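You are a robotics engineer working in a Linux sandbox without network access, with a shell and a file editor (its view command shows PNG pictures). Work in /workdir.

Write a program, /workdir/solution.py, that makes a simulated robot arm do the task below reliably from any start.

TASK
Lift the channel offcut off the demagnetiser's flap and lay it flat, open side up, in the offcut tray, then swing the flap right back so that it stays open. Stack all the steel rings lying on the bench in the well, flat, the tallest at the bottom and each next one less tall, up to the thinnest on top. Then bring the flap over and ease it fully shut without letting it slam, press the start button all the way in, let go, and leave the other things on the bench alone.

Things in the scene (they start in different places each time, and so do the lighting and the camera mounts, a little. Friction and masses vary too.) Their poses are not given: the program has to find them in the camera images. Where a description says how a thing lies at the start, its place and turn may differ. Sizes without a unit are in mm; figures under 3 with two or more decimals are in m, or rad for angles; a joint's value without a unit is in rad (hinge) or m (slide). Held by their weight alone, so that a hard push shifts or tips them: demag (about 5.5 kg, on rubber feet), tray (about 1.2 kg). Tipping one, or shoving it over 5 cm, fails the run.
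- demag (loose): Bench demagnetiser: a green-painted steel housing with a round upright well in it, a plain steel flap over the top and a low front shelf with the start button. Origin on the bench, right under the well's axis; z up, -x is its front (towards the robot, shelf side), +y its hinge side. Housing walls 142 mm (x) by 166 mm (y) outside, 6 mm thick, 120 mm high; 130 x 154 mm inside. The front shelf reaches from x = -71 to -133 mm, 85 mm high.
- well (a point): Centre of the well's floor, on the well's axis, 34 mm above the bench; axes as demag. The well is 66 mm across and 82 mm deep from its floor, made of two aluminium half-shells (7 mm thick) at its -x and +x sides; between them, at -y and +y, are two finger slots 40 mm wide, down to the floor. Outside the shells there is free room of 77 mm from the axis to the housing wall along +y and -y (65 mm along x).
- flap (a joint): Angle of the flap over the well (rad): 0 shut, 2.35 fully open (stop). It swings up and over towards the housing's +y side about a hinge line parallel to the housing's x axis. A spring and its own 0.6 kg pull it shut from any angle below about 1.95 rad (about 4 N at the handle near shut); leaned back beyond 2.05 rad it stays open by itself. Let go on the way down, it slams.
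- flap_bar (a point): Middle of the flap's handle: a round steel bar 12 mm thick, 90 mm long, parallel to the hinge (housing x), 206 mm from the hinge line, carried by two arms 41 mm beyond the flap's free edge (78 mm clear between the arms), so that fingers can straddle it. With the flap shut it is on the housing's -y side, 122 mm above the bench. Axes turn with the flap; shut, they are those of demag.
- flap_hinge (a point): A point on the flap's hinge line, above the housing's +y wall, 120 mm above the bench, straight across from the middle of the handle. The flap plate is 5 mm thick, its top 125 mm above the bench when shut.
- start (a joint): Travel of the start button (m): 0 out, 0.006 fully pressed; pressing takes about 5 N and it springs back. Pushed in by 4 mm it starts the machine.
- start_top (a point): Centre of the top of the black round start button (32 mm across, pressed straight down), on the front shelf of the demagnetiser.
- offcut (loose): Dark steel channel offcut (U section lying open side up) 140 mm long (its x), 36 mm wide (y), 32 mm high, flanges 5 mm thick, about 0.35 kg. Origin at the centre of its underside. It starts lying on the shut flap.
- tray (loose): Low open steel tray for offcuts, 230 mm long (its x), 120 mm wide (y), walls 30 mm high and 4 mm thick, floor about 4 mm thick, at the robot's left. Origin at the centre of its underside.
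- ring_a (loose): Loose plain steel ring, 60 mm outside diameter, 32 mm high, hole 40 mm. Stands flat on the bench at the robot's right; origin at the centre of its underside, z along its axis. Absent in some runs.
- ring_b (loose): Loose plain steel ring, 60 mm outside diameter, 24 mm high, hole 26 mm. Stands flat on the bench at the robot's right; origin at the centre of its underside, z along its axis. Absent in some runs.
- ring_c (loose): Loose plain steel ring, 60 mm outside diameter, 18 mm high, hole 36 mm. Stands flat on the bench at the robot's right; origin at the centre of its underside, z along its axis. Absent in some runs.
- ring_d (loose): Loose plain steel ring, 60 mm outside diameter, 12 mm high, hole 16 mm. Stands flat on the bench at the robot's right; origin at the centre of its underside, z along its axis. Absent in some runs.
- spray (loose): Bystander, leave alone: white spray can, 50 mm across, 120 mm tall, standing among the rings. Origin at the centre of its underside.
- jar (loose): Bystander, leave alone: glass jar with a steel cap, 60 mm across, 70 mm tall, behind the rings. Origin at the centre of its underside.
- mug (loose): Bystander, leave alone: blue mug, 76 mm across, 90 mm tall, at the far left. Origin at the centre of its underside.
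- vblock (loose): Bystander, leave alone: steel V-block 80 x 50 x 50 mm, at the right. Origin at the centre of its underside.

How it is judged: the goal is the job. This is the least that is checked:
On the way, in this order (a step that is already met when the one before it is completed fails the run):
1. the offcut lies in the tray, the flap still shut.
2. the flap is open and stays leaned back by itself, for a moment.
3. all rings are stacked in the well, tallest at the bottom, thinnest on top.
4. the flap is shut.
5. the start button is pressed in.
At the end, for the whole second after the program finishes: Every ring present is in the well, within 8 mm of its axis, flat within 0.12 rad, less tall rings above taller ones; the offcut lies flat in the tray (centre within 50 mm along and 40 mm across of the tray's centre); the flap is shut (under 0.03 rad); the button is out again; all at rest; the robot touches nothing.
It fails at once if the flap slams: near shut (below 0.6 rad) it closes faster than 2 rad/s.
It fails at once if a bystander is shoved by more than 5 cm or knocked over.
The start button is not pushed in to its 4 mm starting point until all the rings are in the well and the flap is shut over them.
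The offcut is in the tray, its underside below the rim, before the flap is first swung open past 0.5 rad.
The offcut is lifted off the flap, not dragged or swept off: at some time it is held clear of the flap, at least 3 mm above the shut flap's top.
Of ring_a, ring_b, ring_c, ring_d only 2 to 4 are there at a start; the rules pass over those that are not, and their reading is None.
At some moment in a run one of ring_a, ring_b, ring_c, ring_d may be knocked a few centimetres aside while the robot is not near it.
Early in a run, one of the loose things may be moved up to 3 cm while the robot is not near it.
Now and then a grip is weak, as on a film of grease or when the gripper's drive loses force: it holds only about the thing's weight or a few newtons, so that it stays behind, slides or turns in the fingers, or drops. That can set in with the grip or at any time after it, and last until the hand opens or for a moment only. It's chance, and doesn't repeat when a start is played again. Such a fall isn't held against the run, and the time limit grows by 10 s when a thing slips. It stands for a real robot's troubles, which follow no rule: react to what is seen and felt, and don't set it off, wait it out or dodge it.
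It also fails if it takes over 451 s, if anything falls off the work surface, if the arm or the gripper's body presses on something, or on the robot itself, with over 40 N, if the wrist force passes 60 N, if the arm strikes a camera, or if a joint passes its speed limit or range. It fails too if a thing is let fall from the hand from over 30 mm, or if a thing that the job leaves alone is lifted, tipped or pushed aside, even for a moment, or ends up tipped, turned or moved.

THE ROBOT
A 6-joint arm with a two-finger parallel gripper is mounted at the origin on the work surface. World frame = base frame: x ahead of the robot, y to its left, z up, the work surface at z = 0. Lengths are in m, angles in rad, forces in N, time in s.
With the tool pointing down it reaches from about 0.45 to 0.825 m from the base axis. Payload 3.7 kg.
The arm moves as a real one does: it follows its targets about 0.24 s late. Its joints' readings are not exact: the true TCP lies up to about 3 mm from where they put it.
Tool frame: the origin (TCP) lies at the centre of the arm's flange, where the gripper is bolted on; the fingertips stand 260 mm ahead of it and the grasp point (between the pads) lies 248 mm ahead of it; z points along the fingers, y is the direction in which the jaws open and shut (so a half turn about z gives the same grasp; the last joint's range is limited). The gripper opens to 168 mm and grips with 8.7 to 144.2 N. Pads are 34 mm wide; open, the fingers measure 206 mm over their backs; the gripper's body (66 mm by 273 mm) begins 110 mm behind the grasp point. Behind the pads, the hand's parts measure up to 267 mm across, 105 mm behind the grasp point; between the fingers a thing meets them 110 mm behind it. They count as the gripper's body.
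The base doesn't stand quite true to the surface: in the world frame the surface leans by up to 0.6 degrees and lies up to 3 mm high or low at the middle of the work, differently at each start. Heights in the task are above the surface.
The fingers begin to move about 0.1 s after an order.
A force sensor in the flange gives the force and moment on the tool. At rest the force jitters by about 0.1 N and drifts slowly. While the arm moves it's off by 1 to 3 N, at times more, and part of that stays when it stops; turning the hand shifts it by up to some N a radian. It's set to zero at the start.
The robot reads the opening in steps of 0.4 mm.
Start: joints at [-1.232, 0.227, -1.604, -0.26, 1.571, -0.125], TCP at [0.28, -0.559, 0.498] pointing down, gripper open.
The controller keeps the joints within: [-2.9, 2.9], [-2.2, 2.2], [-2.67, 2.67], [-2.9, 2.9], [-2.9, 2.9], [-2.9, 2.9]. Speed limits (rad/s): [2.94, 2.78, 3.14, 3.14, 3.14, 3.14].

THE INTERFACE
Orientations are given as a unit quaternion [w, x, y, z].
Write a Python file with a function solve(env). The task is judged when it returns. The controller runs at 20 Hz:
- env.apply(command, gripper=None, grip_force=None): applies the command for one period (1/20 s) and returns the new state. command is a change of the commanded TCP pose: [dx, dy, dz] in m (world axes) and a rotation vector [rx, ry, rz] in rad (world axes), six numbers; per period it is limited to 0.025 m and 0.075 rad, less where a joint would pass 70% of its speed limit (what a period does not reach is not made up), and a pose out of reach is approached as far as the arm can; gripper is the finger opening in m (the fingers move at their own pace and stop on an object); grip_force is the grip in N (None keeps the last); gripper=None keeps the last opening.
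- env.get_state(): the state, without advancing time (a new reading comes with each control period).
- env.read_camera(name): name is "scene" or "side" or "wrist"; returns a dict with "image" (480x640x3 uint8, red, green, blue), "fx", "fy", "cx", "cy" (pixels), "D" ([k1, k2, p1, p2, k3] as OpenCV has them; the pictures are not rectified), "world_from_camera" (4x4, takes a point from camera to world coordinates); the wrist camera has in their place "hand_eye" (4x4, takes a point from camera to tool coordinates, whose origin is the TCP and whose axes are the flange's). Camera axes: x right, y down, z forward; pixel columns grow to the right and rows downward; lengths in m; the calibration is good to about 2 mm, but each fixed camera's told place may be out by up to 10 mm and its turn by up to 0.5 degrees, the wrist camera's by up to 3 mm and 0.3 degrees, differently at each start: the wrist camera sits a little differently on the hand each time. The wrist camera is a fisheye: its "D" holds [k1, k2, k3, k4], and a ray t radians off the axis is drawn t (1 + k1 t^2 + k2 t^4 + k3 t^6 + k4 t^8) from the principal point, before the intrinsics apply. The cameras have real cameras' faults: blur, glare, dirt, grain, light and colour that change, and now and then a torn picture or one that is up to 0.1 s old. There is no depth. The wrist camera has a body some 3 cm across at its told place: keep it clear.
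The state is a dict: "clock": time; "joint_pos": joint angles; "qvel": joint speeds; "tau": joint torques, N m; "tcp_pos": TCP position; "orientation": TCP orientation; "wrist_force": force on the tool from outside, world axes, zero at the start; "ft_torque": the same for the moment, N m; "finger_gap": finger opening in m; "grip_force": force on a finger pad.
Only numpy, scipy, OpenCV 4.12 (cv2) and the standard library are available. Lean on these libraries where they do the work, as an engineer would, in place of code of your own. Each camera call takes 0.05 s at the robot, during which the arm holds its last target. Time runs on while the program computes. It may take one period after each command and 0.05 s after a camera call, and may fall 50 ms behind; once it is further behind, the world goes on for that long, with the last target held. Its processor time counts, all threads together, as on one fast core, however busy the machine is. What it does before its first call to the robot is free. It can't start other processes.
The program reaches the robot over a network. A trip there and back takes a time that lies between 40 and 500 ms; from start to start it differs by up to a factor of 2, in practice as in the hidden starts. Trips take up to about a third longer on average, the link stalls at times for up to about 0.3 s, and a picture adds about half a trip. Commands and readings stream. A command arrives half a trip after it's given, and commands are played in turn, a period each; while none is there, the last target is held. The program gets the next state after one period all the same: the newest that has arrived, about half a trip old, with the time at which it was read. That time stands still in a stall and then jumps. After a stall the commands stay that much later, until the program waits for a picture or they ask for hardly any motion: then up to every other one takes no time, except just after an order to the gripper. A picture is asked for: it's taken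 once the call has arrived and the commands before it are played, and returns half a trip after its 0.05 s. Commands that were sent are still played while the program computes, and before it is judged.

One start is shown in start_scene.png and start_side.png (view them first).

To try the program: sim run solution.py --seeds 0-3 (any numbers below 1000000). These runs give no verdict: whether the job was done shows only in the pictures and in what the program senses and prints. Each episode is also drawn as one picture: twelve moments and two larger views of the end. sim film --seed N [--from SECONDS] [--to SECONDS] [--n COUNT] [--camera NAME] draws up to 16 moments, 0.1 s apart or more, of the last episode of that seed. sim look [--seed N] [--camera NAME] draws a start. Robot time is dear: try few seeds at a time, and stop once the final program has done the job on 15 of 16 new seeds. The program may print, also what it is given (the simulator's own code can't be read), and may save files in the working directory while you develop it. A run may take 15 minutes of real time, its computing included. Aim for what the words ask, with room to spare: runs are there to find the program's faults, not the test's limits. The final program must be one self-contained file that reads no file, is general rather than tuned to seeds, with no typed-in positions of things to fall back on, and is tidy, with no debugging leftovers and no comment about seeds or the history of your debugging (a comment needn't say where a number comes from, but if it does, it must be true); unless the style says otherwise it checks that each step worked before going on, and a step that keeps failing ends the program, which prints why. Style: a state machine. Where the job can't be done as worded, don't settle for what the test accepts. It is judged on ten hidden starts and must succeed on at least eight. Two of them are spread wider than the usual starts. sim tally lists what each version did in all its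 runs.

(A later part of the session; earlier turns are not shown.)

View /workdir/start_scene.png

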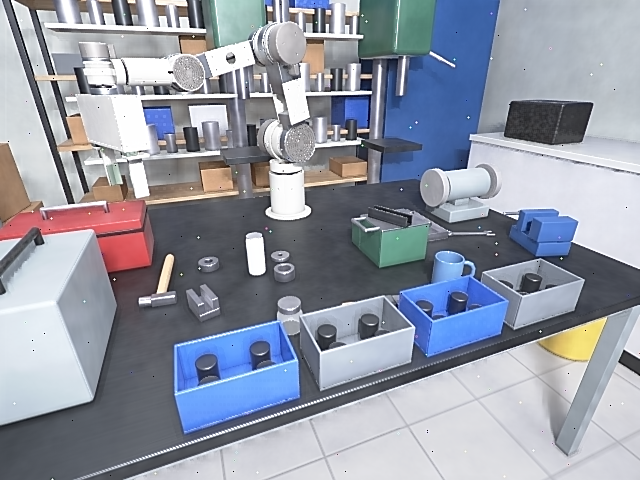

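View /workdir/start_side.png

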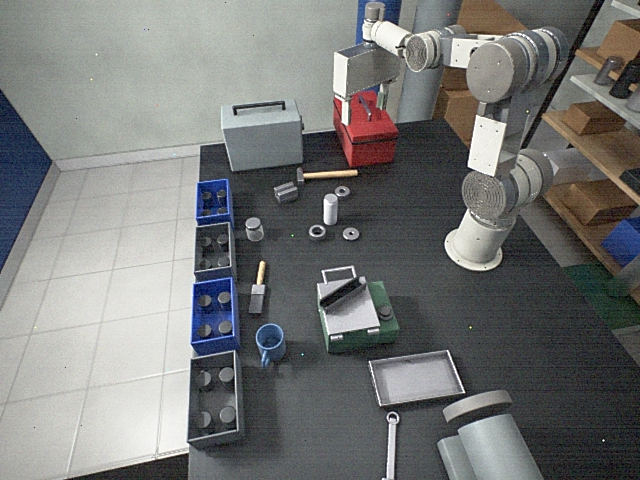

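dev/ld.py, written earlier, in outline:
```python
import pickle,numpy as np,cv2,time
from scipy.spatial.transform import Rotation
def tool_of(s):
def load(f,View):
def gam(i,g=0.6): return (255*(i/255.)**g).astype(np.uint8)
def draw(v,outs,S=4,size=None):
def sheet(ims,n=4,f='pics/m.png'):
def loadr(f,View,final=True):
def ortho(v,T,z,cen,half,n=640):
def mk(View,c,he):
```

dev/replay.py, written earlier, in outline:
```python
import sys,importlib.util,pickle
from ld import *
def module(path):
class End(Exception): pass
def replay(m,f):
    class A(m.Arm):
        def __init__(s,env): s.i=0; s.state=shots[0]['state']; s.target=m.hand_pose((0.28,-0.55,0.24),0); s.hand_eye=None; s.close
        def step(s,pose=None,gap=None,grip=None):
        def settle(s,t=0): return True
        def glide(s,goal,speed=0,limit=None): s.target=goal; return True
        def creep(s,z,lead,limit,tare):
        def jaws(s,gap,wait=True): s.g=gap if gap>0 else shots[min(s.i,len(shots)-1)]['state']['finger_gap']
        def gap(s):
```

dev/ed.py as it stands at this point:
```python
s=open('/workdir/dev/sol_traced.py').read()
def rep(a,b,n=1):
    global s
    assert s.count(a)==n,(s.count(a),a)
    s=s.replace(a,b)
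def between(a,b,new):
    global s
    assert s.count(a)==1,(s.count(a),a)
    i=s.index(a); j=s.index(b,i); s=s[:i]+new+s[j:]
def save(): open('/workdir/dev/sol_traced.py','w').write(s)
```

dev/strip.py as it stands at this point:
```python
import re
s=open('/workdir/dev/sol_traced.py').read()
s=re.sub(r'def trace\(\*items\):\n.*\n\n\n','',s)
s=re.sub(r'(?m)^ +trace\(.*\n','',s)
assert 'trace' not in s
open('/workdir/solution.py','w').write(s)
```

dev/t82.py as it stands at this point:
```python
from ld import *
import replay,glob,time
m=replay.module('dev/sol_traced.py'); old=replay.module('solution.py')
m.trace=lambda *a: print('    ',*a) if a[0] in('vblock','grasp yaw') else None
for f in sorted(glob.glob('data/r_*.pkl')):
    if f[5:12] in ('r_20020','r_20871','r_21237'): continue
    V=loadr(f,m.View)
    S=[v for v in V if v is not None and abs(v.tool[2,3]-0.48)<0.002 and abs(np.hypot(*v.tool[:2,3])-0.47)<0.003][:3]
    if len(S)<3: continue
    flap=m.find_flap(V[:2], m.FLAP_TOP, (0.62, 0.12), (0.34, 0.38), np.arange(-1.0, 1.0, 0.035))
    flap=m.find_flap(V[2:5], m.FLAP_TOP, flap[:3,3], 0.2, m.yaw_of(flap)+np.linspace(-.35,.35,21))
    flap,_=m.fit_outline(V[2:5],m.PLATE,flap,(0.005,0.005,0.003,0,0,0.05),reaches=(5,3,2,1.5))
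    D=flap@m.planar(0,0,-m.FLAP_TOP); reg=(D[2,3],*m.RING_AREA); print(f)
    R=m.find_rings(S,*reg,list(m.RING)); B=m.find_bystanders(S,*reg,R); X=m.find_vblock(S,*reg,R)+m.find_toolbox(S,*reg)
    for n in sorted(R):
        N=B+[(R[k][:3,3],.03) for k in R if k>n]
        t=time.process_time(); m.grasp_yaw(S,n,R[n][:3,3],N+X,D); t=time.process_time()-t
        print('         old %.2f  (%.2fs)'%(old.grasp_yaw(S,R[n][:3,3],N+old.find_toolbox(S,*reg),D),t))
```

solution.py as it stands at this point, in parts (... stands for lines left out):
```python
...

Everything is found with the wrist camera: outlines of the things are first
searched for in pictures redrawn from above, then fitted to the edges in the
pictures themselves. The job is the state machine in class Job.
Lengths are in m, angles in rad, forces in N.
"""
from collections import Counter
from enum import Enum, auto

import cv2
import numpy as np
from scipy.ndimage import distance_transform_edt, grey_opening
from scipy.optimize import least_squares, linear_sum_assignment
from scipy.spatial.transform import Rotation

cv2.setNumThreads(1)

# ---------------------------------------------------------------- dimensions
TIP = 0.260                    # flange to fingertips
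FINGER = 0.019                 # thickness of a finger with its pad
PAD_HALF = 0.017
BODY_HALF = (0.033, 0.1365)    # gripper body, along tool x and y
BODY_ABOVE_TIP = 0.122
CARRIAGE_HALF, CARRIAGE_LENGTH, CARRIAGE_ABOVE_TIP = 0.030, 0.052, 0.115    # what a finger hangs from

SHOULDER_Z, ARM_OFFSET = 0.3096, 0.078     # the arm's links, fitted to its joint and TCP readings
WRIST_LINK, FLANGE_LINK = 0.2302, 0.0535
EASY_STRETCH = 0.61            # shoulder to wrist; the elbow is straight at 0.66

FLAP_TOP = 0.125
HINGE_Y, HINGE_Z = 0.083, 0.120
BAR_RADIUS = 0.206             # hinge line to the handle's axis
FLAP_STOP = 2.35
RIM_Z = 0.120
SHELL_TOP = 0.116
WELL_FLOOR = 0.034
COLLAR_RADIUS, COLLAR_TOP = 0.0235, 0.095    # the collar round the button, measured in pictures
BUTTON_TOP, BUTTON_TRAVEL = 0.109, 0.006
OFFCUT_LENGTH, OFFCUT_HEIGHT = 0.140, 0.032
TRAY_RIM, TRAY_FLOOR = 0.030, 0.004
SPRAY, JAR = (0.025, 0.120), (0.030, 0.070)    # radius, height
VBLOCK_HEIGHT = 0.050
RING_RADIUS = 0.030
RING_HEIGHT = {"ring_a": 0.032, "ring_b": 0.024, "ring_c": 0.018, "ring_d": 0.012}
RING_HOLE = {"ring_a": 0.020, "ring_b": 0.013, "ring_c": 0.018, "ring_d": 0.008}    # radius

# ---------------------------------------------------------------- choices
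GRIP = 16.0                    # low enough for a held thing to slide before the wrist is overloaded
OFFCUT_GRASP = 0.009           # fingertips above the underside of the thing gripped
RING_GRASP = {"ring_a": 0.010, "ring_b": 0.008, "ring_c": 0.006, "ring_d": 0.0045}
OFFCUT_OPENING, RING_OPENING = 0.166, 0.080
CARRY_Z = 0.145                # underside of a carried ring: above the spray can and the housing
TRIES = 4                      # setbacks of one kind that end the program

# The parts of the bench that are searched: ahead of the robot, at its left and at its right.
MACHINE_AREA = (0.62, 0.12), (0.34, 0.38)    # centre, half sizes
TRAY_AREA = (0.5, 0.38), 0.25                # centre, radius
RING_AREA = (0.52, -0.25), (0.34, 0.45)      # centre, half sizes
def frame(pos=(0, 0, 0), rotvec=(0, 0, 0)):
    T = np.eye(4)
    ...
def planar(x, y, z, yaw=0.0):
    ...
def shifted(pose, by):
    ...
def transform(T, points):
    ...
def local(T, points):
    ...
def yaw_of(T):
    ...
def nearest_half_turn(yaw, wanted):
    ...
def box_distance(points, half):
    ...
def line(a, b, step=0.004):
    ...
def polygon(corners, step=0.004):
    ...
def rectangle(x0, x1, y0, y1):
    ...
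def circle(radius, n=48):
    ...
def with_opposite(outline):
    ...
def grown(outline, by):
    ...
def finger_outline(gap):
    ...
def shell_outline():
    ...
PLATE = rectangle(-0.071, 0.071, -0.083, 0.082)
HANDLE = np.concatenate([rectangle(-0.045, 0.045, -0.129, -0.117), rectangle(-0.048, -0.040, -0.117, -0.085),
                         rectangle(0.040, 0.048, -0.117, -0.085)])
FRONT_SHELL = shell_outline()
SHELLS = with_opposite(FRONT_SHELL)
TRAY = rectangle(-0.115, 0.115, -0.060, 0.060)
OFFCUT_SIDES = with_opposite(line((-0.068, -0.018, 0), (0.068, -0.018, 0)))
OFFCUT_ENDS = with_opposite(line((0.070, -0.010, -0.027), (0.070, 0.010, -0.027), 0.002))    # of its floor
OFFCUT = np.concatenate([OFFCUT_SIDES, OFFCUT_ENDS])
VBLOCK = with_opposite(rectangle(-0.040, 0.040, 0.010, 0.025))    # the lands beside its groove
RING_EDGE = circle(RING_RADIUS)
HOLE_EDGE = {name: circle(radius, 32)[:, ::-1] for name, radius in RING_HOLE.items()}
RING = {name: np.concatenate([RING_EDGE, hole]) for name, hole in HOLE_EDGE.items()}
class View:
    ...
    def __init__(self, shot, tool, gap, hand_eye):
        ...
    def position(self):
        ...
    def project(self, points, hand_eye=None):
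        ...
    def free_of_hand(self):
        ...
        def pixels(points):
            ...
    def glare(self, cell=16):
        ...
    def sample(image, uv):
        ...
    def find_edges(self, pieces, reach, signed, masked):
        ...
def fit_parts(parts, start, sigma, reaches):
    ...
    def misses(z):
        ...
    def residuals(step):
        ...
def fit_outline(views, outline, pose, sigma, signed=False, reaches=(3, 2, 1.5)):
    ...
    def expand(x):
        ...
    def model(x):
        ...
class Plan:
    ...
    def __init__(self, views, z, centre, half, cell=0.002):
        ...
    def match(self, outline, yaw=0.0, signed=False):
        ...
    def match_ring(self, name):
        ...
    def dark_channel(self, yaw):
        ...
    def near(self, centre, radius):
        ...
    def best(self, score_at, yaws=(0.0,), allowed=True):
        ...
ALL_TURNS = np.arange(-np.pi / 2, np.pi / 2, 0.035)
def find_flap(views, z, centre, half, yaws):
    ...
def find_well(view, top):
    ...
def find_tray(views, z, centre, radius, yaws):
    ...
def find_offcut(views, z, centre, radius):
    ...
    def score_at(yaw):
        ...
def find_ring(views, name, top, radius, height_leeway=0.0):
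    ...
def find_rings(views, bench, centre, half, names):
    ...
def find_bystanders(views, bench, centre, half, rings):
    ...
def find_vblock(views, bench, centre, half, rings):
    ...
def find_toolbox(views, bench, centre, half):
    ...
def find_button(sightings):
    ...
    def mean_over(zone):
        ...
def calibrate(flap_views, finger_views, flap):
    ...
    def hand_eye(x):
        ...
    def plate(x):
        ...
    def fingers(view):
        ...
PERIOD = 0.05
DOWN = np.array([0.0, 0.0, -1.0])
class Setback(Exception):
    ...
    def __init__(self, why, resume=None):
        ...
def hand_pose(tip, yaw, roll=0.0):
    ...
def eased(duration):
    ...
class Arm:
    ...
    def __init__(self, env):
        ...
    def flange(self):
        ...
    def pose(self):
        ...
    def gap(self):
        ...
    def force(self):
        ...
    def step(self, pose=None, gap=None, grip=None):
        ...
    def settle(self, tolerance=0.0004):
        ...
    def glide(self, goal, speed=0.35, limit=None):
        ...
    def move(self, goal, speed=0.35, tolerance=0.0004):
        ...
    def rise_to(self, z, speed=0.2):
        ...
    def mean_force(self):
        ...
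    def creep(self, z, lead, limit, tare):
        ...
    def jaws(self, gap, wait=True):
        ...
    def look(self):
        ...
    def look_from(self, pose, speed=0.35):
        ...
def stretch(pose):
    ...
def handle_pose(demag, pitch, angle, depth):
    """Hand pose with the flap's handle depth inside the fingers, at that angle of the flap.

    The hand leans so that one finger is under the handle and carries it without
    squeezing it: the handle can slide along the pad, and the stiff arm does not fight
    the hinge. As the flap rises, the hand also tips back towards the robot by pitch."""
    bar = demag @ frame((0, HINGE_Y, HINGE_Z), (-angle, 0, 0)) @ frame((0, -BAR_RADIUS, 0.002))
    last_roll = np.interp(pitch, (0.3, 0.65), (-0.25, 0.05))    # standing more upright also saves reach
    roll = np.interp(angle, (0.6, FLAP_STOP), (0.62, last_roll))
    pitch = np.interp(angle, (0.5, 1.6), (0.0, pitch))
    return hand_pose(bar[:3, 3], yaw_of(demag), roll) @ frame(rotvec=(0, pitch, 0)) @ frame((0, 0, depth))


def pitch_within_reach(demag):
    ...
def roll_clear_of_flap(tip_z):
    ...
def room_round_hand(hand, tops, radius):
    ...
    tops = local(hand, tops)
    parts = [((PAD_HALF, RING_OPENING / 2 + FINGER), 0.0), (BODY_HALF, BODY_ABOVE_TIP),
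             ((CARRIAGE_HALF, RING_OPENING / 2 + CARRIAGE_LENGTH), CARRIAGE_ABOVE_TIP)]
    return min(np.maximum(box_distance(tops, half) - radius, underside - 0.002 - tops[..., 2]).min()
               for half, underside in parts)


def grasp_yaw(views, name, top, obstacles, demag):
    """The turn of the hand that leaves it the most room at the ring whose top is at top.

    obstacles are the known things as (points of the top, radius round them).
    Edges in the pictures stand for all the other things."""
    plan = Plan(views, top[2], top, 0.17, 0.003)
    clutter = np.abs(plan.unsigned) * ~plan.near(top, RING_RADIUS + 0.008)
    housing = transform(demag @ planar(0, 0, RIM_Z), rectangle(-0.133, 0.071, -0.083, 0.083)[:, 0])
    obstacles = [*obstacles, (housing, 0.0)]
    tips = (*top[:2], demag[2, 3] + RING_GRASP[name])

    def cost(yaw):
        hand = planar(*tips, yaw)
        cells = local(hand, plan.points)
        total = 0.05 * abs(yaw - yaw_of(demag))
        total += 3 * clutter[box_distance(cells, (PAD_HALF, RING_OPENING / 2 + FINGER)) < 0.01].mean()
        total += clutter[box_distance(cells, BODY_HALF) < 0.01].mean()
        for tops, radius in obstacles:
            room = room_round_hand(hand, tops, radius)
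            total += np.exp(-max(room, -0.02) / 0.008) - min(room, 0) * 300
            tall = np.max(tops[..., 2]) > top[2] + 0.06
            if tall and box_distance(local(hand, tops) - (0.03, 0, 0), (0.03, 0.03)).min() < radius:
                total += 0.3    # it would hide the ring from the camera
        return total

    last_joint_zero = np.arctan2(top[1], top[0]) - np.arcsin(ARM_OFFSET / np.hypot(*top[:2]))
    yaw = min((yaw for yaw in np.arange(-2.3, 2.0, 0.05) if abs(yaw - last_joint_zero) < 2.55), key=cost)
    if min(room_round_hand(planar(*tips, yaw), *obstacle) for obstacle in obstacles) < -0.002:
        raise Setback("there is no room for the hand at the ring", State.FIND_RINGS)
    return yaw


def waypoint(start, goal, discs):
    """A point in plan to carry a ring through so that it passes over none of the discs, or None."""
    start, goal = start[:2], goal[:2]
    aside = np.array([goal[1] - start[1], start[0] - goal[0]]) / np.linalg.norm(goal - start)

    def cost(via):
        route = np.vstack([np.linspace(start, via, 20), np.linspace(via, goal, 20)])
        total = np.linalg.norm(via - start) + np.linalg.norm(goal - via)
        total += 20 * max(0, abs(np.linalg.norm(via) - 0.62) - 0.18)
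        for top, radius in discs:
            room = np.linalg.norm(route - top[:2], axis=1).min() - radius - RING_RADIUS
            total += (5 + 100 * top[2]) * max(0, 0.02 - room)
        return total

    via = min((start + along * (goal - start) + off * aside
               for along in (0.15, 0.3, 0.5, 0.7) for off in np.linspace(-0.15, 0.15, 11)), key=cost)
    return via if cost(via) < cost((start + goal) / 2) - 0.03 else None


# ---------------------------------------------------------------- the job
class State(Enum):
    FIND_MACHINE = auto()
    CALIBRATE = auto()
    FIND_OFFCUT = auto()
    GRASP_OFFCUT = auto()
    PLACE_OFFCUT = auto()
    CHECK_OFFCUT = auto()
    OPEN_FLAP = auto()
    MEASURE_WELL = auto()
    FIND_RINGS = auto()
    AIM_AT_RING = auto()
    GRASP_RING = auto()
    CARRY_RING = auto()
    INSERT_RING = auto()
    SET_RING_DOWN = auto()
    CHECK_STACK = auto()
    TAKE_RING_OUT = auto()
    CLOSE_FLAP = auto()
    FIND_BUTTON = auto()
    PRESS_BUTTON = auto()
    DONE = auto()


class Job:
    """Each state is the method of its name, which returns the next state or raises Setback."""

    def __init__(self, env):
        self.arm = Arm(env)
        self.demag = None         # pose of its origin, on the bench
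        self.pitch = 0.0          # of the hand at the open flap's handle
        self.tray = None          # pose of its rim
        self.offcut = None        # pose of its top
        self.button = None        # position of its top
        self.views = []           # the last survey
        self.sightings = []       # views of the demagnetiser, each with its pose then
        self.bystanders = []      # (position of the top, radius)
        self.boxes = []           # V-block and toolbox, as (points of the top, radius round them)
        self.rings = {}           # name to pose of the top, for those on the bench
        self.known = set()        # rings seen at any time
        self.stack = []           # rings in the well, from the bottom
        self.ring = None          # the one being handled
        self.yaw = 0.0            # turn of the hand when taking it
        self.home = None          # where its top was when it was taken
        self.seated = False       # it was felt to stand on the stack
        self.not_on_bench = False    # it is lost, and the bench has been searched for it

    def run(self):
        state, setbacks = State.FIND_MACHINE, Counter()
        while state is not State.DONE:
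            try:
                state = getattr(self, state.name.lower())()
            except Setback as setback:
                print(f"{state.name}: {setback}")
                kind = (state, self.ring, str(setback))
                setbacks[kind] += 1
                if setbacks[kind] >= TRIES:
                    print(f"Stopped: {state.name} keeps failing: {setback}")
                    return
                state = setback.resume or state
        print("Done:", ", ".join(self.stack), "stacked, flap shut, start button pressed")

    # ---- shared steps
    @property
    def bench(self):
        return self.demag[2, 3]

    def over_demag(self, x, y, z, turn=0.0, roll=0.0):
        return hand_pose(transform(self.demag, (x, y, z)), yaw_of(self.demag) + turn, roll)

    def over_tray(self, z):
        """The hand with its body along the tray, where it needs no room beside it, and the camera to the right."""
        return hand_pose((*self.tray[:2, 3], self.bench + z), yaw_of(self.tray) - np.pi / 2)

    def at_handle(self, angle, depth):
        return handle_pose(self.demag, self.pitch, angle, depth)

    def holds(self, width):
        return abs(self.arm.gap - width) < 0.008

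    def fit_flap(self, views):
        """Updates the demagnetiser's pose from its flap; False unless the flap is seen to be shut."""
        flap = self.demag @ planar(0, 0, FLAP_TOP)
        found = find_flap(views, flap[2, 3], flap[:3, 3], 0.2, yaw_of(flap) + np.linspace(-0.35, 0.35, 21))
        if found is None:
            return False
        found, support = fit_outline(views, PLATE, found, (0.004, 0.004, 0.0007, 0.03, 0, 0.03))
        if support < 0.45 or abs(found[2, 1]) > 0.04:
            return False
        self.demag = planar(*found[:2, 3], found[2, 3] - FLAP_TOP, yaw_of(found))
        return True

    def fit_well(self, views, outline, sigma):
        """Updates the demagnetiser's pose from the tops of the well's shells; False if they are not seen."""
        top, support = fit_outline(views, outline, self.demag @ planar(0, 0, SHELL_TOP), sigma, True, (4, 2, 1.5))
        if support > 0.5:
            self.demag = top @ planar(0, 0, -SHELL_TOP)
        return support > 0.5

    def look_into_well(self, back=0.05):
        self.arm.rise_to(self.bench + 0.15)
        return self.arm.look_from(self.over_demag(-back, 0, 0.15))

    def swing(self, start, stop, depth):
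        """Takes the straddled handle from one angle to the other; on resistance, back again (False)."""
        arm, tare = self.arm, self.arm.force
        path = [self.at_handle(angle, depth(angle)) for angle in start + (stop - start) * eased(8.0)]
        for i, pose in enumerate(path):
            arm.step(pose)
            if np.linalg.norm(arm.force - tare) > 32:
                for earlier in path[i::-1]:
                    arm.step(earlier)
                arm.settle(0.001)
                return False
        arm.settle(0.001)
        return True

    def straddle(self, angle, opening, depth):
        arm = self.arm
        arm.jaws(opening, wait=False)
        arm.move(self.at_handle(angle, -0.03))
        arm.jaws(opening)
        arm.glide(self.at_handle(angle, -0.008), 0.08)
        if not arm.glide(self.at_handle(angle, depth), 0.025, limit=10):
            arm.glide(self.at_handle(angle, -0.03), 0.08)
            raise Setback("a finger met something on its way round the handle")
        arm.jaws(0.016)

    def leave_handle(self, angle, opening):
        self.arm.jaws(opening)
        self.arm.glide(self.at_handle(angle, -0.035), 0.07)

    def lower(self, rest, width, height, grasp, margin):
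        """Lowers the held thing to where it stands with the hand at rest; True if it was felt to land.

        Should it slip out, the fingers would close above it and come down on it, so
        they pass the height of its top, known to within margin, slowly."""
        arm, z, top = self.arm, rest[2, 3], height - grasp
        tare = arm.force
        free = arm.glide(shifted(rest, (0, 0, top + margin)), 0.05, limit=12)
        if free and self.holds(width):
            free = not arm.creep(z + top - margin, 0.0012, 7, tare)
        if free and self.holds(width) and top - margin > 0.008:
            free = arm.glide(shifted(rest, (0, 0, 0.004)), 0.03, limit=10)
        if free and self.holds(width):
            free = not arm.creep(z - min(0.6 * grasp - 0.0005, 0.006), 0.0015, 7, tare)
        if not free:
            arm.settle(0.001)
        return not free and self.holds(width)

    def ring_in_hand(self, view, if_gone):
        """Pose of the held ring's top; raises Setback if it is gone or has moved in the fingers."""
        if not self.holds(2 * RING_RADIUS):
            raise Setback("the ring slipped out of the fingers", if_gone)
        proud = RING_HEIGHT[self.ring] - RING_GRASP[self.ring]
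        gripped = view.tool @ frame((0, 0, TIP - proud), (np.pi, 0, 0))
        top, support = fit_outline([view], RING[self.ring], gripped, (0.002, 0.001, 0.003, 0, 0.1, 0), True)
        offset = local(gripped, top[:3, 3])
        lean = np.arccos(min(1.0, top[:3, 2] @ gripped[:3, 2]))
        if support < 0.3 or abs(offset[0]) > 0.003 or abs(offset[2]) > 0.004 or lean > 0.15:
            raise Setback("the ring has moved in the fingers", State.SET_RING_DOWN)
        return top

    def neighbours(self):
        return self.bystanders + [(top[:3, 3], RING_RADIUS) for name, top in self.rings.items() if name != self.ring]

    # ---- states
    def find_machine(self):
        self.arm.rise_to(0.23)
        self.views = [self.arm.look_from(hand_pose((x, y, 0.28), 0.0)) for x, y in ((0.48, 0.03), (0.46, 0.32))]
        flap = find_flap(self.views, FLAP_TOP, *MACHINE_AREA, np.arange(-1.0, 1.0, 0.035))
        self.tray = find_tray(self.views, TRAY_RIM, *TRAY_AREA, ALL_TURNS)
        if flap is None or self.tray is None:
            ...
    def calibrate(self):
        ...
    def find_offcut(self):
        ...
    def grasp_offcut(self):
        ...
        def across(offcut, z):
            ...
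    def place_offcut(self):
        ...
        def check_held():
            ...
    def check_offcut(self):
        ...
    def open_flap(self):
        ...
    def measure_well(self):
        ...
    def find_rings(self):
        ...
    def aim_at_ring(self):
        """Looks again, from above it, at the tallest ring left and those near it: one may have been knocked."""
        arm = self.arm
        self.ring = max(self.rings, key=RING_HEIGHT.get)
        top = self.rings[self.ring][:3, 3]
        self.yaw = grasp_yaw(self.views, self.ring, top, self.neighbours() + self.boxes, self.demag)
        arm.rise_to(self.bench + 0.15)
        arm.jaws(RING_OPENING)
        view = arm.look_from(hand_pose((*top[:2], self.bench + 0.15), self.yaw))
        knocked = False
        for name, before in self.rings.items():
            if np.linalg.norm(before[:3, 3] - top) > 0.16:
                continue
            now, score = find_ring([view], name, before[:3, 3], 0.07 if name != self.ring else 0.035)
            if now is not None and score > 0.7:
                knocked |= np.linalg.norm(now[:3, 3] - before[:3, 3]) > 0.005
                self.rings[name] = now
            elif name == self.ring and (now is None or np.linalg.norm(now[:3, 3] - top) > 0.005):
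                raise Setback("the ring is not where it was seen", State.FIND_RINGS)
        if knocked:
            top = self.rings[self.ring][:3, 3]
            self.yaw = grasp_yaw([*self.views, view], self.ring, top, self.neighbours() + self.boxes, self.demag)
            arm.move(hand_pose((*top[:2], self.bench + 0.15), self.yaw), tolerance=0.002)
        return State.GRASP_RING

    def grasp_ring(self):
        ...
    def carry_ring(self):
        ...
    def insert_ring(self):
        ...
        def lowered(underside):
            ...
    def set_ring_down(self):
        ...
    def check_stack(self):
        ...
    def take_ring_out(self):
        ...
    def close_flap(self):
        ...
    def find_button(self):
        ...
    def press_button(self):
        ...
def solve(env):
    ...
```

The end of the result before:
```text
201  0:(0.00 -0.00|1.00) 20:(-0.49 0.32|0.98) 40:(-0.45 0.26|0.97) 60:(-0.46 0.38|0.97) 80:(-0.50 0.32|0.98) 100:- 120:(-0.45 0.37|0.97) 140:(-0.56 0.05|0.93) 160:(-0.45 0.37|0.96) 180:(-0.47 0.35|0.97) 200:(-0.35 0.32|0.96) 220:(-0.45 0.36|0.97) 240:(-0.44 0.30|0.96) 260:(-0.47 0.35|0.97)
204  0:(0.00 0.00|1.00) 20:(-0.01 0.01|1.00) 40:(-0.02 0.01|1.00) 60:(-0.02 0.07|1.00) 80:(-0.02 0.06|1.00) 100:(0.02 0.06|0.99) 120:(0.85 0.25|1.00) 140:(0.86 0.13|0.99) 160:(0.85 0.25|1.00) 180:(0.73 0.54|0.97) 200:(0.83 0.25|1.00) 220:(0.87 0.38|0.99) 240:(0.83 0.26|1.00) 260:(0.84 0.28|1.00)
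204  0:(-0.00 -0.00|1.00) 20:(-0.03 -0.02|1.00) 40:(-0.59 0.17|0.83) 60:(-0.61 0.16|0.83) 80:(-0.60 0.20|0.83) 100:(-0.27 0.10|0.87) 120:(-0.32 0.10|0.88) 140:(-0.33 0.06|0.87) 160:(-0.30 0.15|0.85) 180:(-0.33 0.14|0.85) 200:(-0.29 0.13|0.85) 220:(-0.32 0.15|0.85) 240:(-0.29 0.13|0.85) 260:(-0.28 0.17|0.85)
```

```bash
cd /workdir && sed -e 's/^for seed,boxes in .*/for seed,boxes in ((204,[(228,244,258,276)]),):/' -e 's/ts=\[0,20[0-9,]*\]/ts=[0,100,101,102,103,104,105,106,107,108,109,110,111,112,113,114,115,116,117,118]/' dev/track.py > dev/track2.py && cat >> dev/track2.py <<'E'
from ld import sheet
sheet([cv2.resize(f[150:300,140:300],None,fx=2.5,fy=2.5,interpolation=cv2.INTER_CUBIC) for f in F],5)
E
python3 dev/track2.py
```

View /workdir/pics/m.png

```text
204  0:(0.00 0.00|1.00) 100:(0.00 0.02|1.00) 101:(0.02 0.03|0.99) 102:(0.10 0.00|0.96) 103:(0.08 0.01|0.96) 104:(0.08 0.01|0.96) 105:(-1.10 -0.27|0.97) 106:(0.81 0.26|1.00) 107:(0.90 0.24|1.00) 108:(0.89 0.24|1.00) 109:(0.89 0.24|1.00) 110:(0.85 0.27|1.00) 111:(0.87 0.27|1.00) 112:(0.88 0.25|1.00) 113:(0.87 0.27|1.00) 114:(0.87 0.26|1.00) 115:(0.86 0.27|1.00) 116:(0.87 0.26|1.00) 117:(0.87 0.26|1.00) 118:(0.86 0.27|1.00)
```

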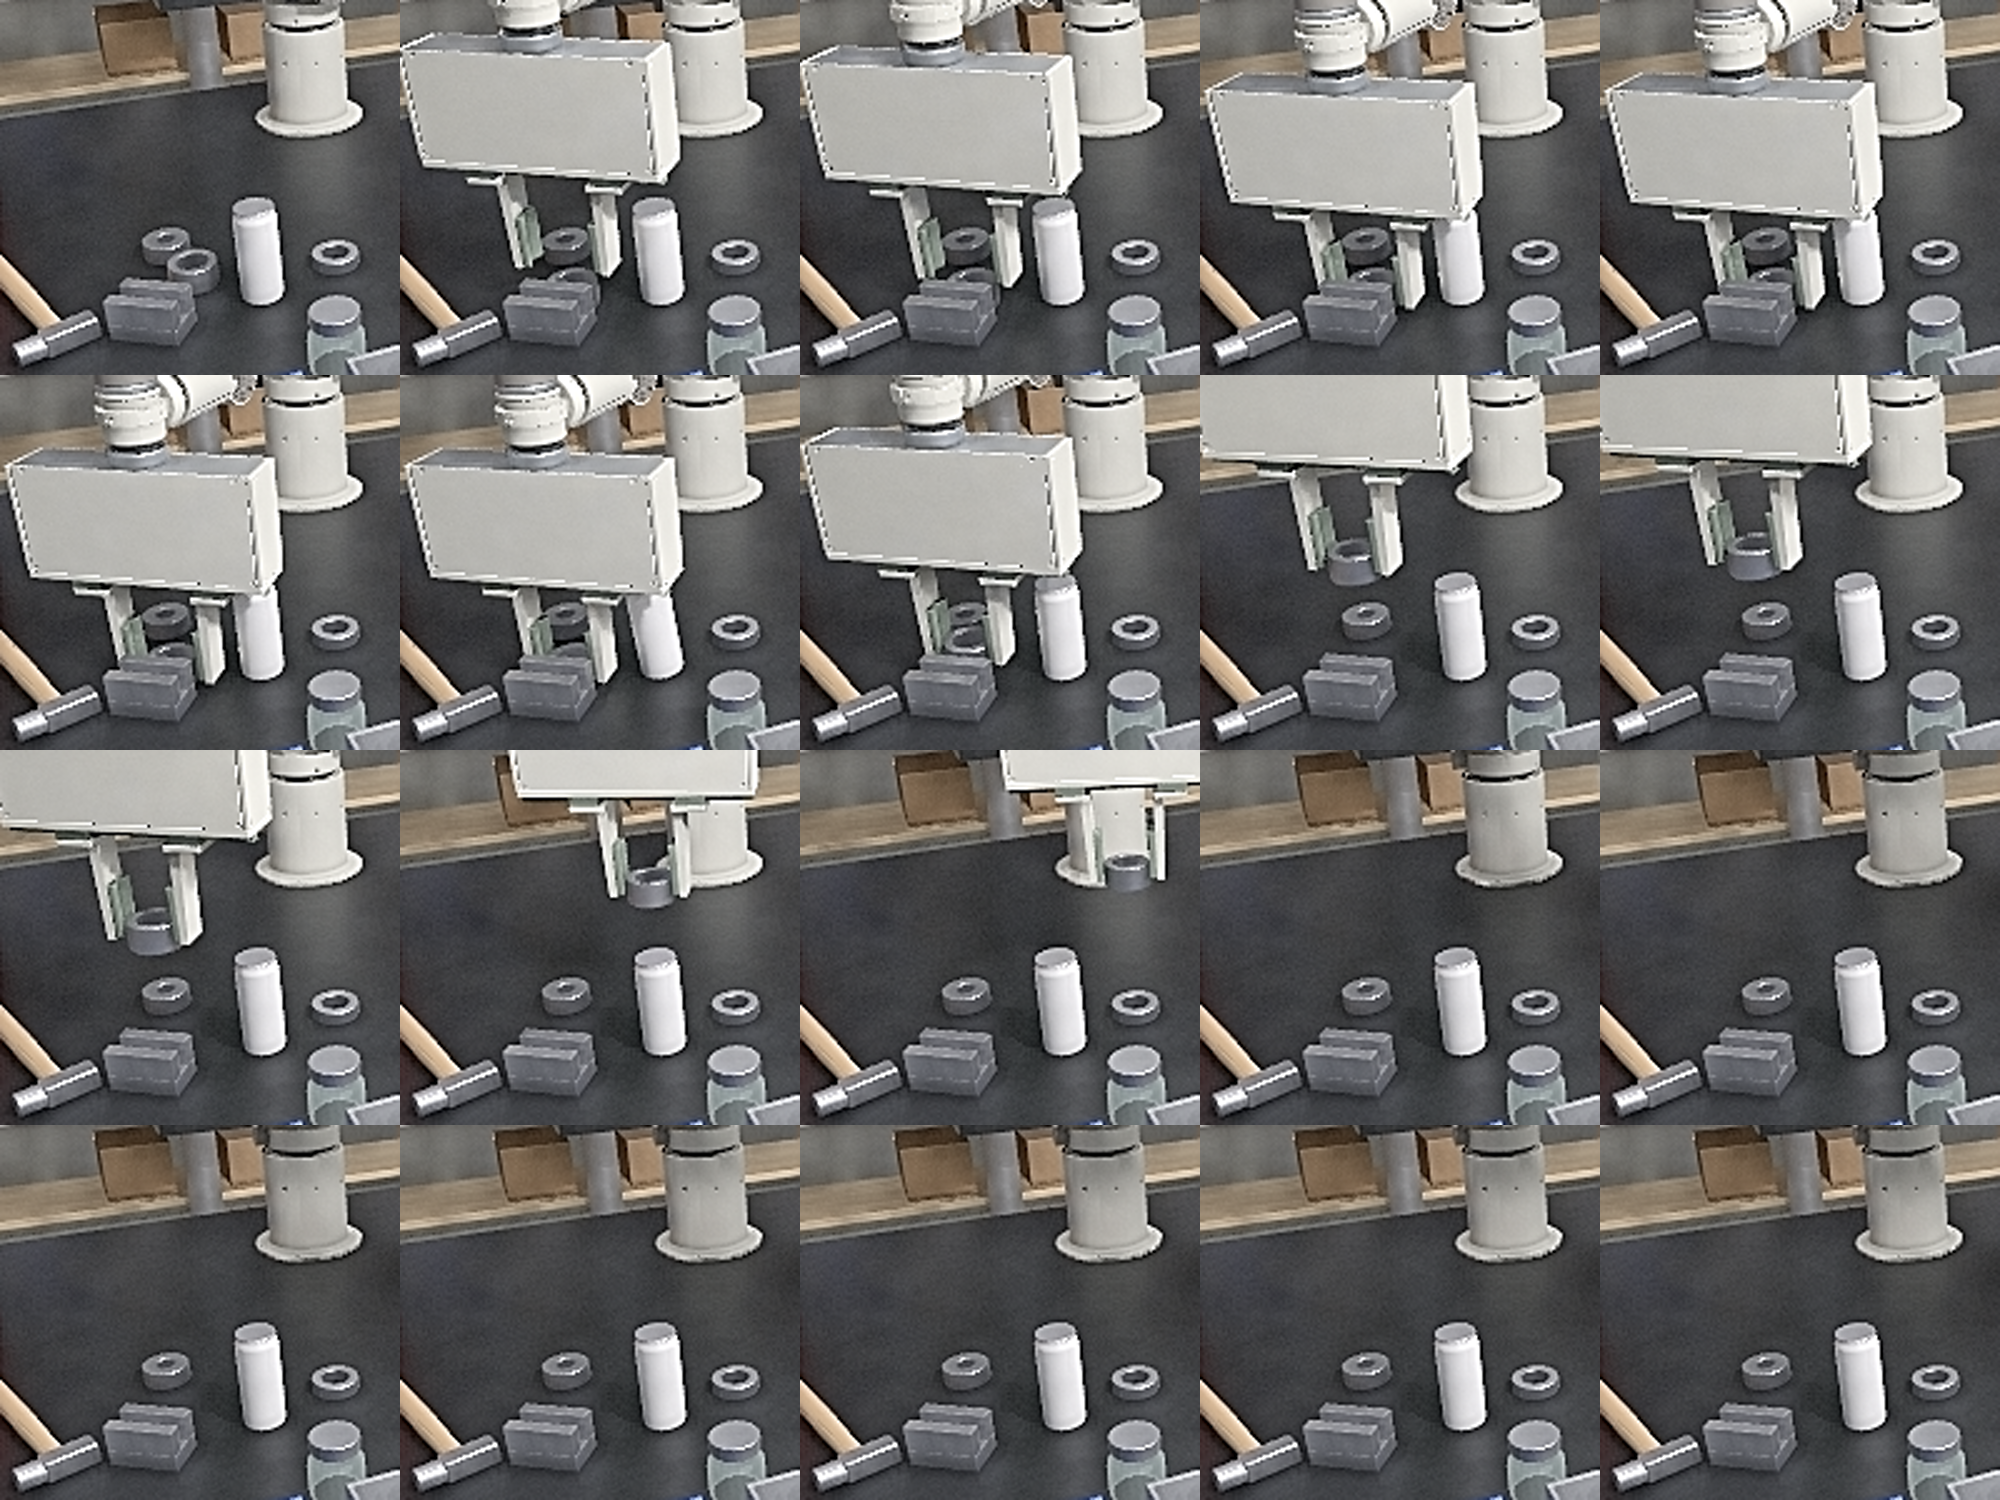

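```bash
cd /workdir && cat > dev/t83.py <<'E'
from ld import *
import replay,glob
m=replay.module('dev/sol_traced.py'); m.trace=lambda *a:None
for f in sorted(glob.glob('data/r_*.pkl')):
    if f[5:12] in ('r_20020','r_20871','r_21237'): continue
    V=loadr(f,m.View)
    S=[v for v in V if v is not None and abs(v.tool[2,3]-0.48)<0.002 and abs(np.hypot(*v.tool[:2,3])-0.47)<0.003][:3]
    if len(S)<3: continue
    flap=m.find_flap(V[:2], m.FLAP_TOP, (0.62, 0.12), (0.34, 0.38), np.arange(-1.0, 1.0, 0.035))
    flap=m.find_flap(V[2:5], m.FLAP_TOP, flap[:3,3], 0.2, m.yaw_of(flap)+np.linspace(-.35,.35,21))
    flap,_=m.fit_outline(V[2:5],m.PLATE,flap,(0.005,0.005,0.003,0,0,0.05),reaches=(5,3,2,1.5))
    D=flap@m.planar(0,0,-m.FLAP_TOP); reg=(D[2,3],*m.RING_AREA)
    R=m.find_rings(S,*reg,list(m.RING)); can=m.find_bystanders(S,*reg,R)[0][0]
    p,s=m.fit_outline(S,m.circle(.025),m.planar(*can),(.004,.004,.006,0,0,0),True)
    dz=np.mean([R[n][2,3]-m.RING_HEIGHT[n] for n in R])
    H=m.handle_pose(D,0,0,0.019); c=m.transform(H,(0,0.1365,-.122)); c2=m.transform(H,(0,-0.1365,-.122)); c=min(c,c2,key=lambda q:q[2])
    print(f[5:12],'can top above demag base %.1f above ring bases %.1f sup %.2f'%(1000*(p[2,3]-D[2,3]),1000*(p[2,3]-dz),s),'corner z %.1f'%(1000*(c[2]-D[2,3])),'can from corner',(1000*(m.local(D,can)-m.local(D,c))[:2]).round())
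E
python3 dev/t83.py; grep -n "RING_GRASP\|self.yaw" dev/sol_traced.py
```

```text
r_19006 can top above demag base 117.9 above ring bases 119.2 sup 0.53 corner z 126.5 can from corner [ -13. -146.]
r_19080 can top above demag base 118.9 above ring bases 120.0 sup 0.63 corner z 126.5 can from corner [-6. 32.]
r_19111 can top above demag base 116.7 above ring bases 120.1 sup 0.67 corner z 126.5 can from corner [ 10. -61.]
r_19145 can top above demag base 117.1 above ring bases 119.3 sup 0.51 corner z 126.5 can from corner [ 77. -53.]
r_21251 can top above demag base 120.9 above ring bases 120.3 sup 0.62 corner z 126.5 can from corner [  72. -189.]
r_21305 can top above demag base 121.1 above ring bases 120.3 sup 0.62 corner z 126.5 can from corner [ -51. -188.]
r_21706 can top above demag base 122.0 above ring bases 120.8 sup 0.61 corner z 126.5 can from corner [-88. -89.]
r_21832 can top above demag base 118.0 above ring bases 120.0 sup 0.63 corner z 126.5 can from corner [-207.  -14.]
r_21836 can top above demag base 116.5 above ring bases 118.1 sup 0.51 corner z 126.5 can from corner [-151. -158.]
r_24098 can top above demag base 120.2 above ring bases 119.5 sup 0.53 corner z 126.5 can from corner [-278.   42.]
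r_24100 can top above demag base 118.1 above ring bases 118.9 sup 0.65 corner z 126.5 can from corner [ -12. -156.]
r_24104 can top above demag base 117.2 above ring bases 120.8 sup 0.68 corner z 126.5 can from corner [ -10. -174.]
r_24105 can top above demag base 119.1 above ring bases 120.6 sup 0.57 corner z 126.5 can from corner [ -22. -195.]
52:RING_GRASP = {"ring_a": 0.010, "ring_b": 0.008, "ring_c": 0.006, "ring_d": 0.0045}
753:    tips = (*top[:2], demag[2, 3] + RING_GRASP[name])
838:        self.yaw = 0.0            # turn of the hand when taking it
954:        proud = RING_HEIGHT[self.ring] - RING_GRASP[self.ring]
1131:        self.yaw = grasp_yaw(self.views, self.ring, top, self.neighbours() + self.boxes, self.demag)
1134:        view = arm.look_from(hand_pose((*top[:2], self.bench + 0.15), self.yaw))
1147:            self.yaw = grasp_yaw([*self.views, view], self.ring, top, self.neighbours() + self.boxes, self.demag)
1148:            arm.move(hand_pose((*top[:2], self.bench + 0.15), self.yaw), tolerance=0.002)
1152:        arm, name, yaw = self.arm, self.ring, self.yaw
1162:        grasp_z = underside + RING_GRASP[name]
1168:            arm.move(shifted(arm.target, (0, 0, RING_GRASP[name])), 0.05)
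1177:        height = CARRY_Z + RING_GRASP[self.ring]
1187:        grasp, floor = RING_GRASP[name], WELL_FLOOR + sum(map(RING_HEIGHT.get, self.stack))
1221:        rest = hand_pose(top + (0, 0, RING_GRASP[name] - RING_HEIGHT[name]), self.yaw)
1222:        arm.rise_to(self.bench + CARRY_Z + RING_GRASP[name])
1223:        arm.move(hand_pose((*top[:2], arm.target[2, 3]), self.yaw), 0.25, 0.002)
1224:        if self.holds(2 * RING_RADIUS) and arm.glide(hand_pose((*top[:2], top[2] + 0.04), self.yaw), 0.15, limit=12):
1225:            self.lower(rest, 2 * RING_RADIUS, RING_HEIGHT[name], RING_GRASP[name], 0.002)
1255:        z = WELL_FLOOR + sum(map(RING_HEIGHT.get, self.stack)) + RING_GRASP[name]
```

```bash
cd /workdir && cp dev/sol_traced.py dev/sol_v21.py && cat > dev/e68.py <<'E'
import ed
from ed import *
rep("= 0.030, 0.052, 0.115 ","= 0.030, 0.052, 0.108 ")
rep("(0.62, last_roll)","(0.60, last_roll)")
rep('''OFFCUT_OPENING, RING_OPENING =''','''HIGH_GRASP = {"ring_a": 0.022, "ring_b": 0.015}    # where the hand has to stay above something
OFFCUT_OPENING, RING_OPENING =''')
between('def grasp_yaw(','def waypoint(','''def choose_grasp(views, name, top, obstacles, demag):
    """The turn and the height of the hand that leave it the most room at the ring whose top is at top.

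    obstacles are the known things as (points of the top, radius round them).
    Edges in the pictures stand for all the other things."""
    plan = Plan(views, top[2], top, 0.17, 0.003)
    clutter = np.abs(plan.unsigned) * ~plan.near(top, RING_RADIUS + 0.008)
    housing = transform(demag @ planar(0, 0, RIM_Z), rectangle(-0.133, 0.071, -0.083, 0.083)[:, 0])
    obstacles = [*obstacles, (housing, 0.0)]

    def rooms(yaw, grasp):
        hand = planar(*top[:2], demag[2, 3] + grasp, yaw)
        return np.array([room_round_hand(hand, *obstacle) for obstacle in obstacles])

    def cost_of_turn(yaw):
        hand = planar(*top, yaw)
        cells = local(hand, plan.points)
        total = 0.05 * abs(yaw - yaw_of(demag))
        total += 3 * clutter[box_distance(cells, (PAD_HALF, RING_OPENING / 2 + FINGER)) < 0.01].mean()
        total += clutter[box_distance(cells, BODY_HALF) < 0.01].mean()
        for tops, radius in obstacles:
            tops = local(hand, tops)
            if np.max(tops[..., 2]) > 0.06 and box_distance(tops - (0.03, 0, 0), (0.03, 0.03)).min() < radius:
                total += 0.3    # it would hide the ring from the camera
        return total

    def cost(choice):
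        yaw, grasp = choice
        room = rooms(yaw, grasp)
        return turns[yaw] + 0.2 * (grasp > RING_GRASP[name]) + np.sum(np.exp(-room / 0.008) + 300 * np.maximum(-room, 0))

    last_joint_zero = np.arctan2(top[1], top[0]) - np.arcsin(ARM_OFFSET / np.hypot(*top[:2]))
    turns = {yaw: cost_of_turn(yaw) for yaw in np.arange(-2.3, 2.0, 0.05) if abs(yaw - last_joint_zero) < 2.55}
    grasps = {RING_GRASP[name], HIGH_GRASP.get(name, RING_GRASP[name])}
    best = min(product(turns, grasps), key=cost)
    trace("grasp yaw", name, *best, (1000 * rooms(*best)).round())
    if rooms(*best).min() < -0.002:
        raise Setback("there is no room for the hand at the ring", State.FIND_RINGS)
    return best


''')
rep('''        return turns[yaw] + 0.2 * (grasp > RING_GRASP[name]) + np.sum(np.exp(-room / 0.008) + 300 * np.maximum(-room, 0))
''','''        tightness = np.sum(np.exp(-room / 0.008) + 300 * np.maximum(-room, 0))
        return turns[yaw] + tightness + 0.2 * (grasp > RING_GRASP[name])
''')
rep("from enum import Enum, auto\n","from enum import Enum, auto\nfrom itertools import product\n")
rep('''        self.yaw = 0.0            # turn of the hand when taking it
''','''        self.yaw = 0.0            # turn of the hand when taking it
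        self.grasp = 0.0          # fingertips above its underside
''')
rep('''    # ---- states
''','''    def plan_grasp(self, views):
        """Chooses how to take the ring, and returns the pose of the hand above it."""
        top = self.rings[self.ring][:3, 3]
        self.yaw, self.grasp = choose_grasp(views, self.ring, top, self.neighbours() + self.boxes, self.demag)
        return hand_pose((*top[:2], self.bench + 0.15), self.yaw)

    # ---- states
''')
rep('''        self.yaw = grasp_yaw(self.views, self.ring, top, self.neighbours() + self.boxes, self.demag)
''','')
rep("view = arm.look_from(hand_pose((*top[:2], self.bench + 0.15), self.yaw))","view = arm.look_from(self.plan_grasp(self.views))")
between('''            top = self.rings[self.ring][:3, 3]
            self.yaw = grasp_yaw([''','        return State.GRASP_RING','''            arm.move(self.plan_grasp([*self.views, view]), tolerance=0.002)
''')
i=ed.s.index('class Job:')
ed.s=ed.s[:i]+ed.s[i:].replace('RING_GRASP[name]','self.grasp').replace('RING_GRASP[self.ring]','self.grasp')
save()
E
python3 dev/e68.py && python3 dev/strip.py && awk 'length>120{print FILENAME": "FNR": "length}' solution.py; grep -n "self.grasp" solution.py
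sed -i -e "s/m.grasp_yaw(S,n/m.choose_grasp(S,n/" -e "/old %.2f/d" -e "s/; old=replay.module('solution.py')//" dev/t82.py; python3 dev/t82.py | grep -v vblock | cut -c1-130
for f in r_21836_974 r_21305_725; do python3 dev/replay.py dev/sol_v21.py data/$f.pkl 2>&1 | grep -v view | head -22 > /tmp/a.txt; python3 dev/replay.py dev/sol_traced.py data/$f.pkl 2>&1 | grep -v view | head -22 > /tmp/b.txt; diff -y -W 150 --expand-tabs --suppress-common-lines /tmp/a.txt /tmp/b.txt; done
```

```text
839:        self.grasp = 0.0          # fingertips above its underside
951:        proud = RING_HEIGHT[self.ring] - self.grasp
966:        self.yaw, self.grasp = choose_grasp(views, self.ring, top, self.neighbours() + self.boxes, self.demag)
1159:        grasp_z = underside + self.grasp
1165:            arm.move(shifted(arm.target, (0, 0, self.grasp)), 0.05)
1174:        height = CARRY_Z + self.grasp
1184:        grasp, floor = self.grasp, WELL_FLOOR + sum(map(RING_HEIGHT.get, self.stack))
1218:        rest = hand_pose(top + (0, 0, self.grasp - RING_HEIGHT[name]), self.yaw)
1219:        arm.rise_to(self.bench + CARRY_Z + self.grasp)
1222:            self.lower(rest, 2 * RING_RADIUS, RING_HEIGHT[name], self.grasp, 0.002)
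1252:        z = WELL_FLOOR + sum(map(RING_HEIGHT.get, self.stack)) + self.grasp
data/r_19006_936.pkl
     grasp yaw ring_a 1.3499999999999872 0.01 [ 41. 164. 108. 354. 200.]
     grasp yaw ring_c -0.2500000000000071 0.006 [ 29.  64. 258. 248.]
data/r_19080_938.pkl
     grasp yaw ring_a 1.6499999999999861 0.01 [ 37.  46. 154. 381.  50.]
     grasp yaw ring_c 0.29999999999999094 0.006 [110. 328. 105. 132.]
data/r_19111_937.pkl
     grasp yaw ring_a -0.9000000000000048 0.01 [ 83. 298.  91.  67.  46. 186. 271.]
     grasp yaw ring_b 1.1999999999999877 0.008 [ 99. 479. 193.  85. 117. 355.]
     grasp yaw ring_d 0.14999999999999147 0.0045 [111. 128.  81. 375.  95.]
data/r_19145_934.pkl
     grasp yaw ring_a 0.4499999999999904 0.01 [ 74.  46.  91.  76. 150. 471.  94.]
     grasp yaw ring_b -1.4500000000000028 0.008 [ 65.  65. 154.  74. 270. 350.]
     grasp yaw ring_c -2.3 0.006 [ 23. 199.  84. 312. 211.]
     grasp yaw ring_d -0.9500000000000046 0.0045 [ 32. 149. 371.  81.]
data/r_21251_720.pkl
     grasp yaw ring_a -0.8000000000000052 0.01 [ 10.  91.  31.  91. 257. 243.]
     grasp yaw ring_b -0.050000000000007816 0.008 [ 72. 212.  57. 152. 301.]
     grasp yaw ring_c -0.2500000000000071 0.006 [163. 295. 214. 178.]
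data/r_21305_725.pkl
     grasp yaw ring_a -1.3000000000000034 0.01 [ 32.  60. 162. 119.  15. 259. 181.]
     grasp yaw ring_b -1.6500000000000021 0.008 [ 84. 289.  94. 148.  28. 491.]
     grasp yaw ring_c -0.20000000000000728 0.006 [119.  70.  42. 225. 277.]
     grasp yaw ring_d -1.8000000000000016 0.0045 [ 27.  67. 270. 280.]
data/r_21706_970.pkl
     grasp yaw ring_a -0.050000000000007816 0.01 [ 33.  46.  97. 317. 188.]
     grasp yaw ring_c 0.6999999999999895 0.006 [ 35. 165. 247. 248.]
data/r_21832_973.pkl
     grasp yaw ring_a 1.149999999999988 0.01 [118.  35. 202. 235.  59. 427.  37.]
     grasp yaw ring_b 1.2499999999999876 0.008 [ 45. 241.  63. 111. 151. 306.]
     grasp yaw ring_c 0.5999999999999899 0.006 [ 27. 173. 132. 307.  63.]
     grasp yaw ring_d 0.5999999999999899 0.0045 [ 52. 367. 112. 266.]
data/r_21836_974.pkl
     grasp yaw ring_a 0.8999999999999888 0.01 [232.  71. 100. 124. 327. 424.  46.]
     grasp yaw ring_b -0.5000000000000062 0.008 [ 95. 140. 112. 104.  33. 422.]
     grasp yaw ring_c 0.14999999999999147 0.006 [ 89. 100.  60. 202. 169.]
     grasp yaw ring_d 0.04999999999999183 0.0045 [178.  29. 258. 283.]
data/r_24098_233.pkl
     grasp yaw ring_a 0.3999999999999906 0.01 [106. 112. 178.  67. 112. 313.  97.]
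     grasp yaw ring_b 1.099999999999988 0.008 [118. 294. 192. 376.  88. 366.]
     grasp yaw ring_c 1.5999999999999863 0.006 [176.  84. 113. 467.  31.]
     grasp yaw ring_d 0.3999999999999906 0.0045 [ 27. 195. 268.  65.]
data/r_24100_231.pkl
     grasp yaw ring_a -0.6000000000000059 0.022 [  8.  72. 110. 136.  63.  14. 134. 335.]
     grasp yaw ring_b -7.993605777301127e-15 0.008 [ 96. 257. 106. 222.  96.  71. 336.]
     grasp yaw ring_c 1.2999999999999874 0.006 [ 33.  56.  69. 134. 381. 220.]
     grasp yaw ring_d -0.050000000000007816 0.0045 [ 44.  40. 134. 432.  40.]
data/r_24104_234.pkl
     grasp yaw ring_a 0.7999999999999892 0.01 [ 30.  85.  66. 226. 134. 232. 387.  90.]
     grasp yaw ring_b -0.850000000000005 0.008 [ 42.  88. 110.  90.  54. 155. 388.]
     grasp yaw ring_c -0.6000000000000059 0.006 [ 18. 119.  99. 190. 178. 221.]
     grasp yaw ring_d 0.04999999999999183 0.0045 [101. 290. 174.  65. 380.]
data/r_24105_236.pkl
     grasp yaw ring_a 0.04999999999999183 0.01 [203.  46. 281. 433. 150.]
     grasp yaw ring_c -0.8000000000000052 0.006 [ 28. 196. 132. 251.]
   tray match 0.503 0.661                                                 |     tray match 0.504 0.676
   tray [-3.7309  1.8237 -4.6646]                                         |     tray [-3.7305  1.7812 -4.6646]
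   offcut 1.112 0.966 [0.339  0.4149 0.0313] 0.065                        |     offcut 1.112 0.966 [0.339  0.4149 0.0313] 0.064
```

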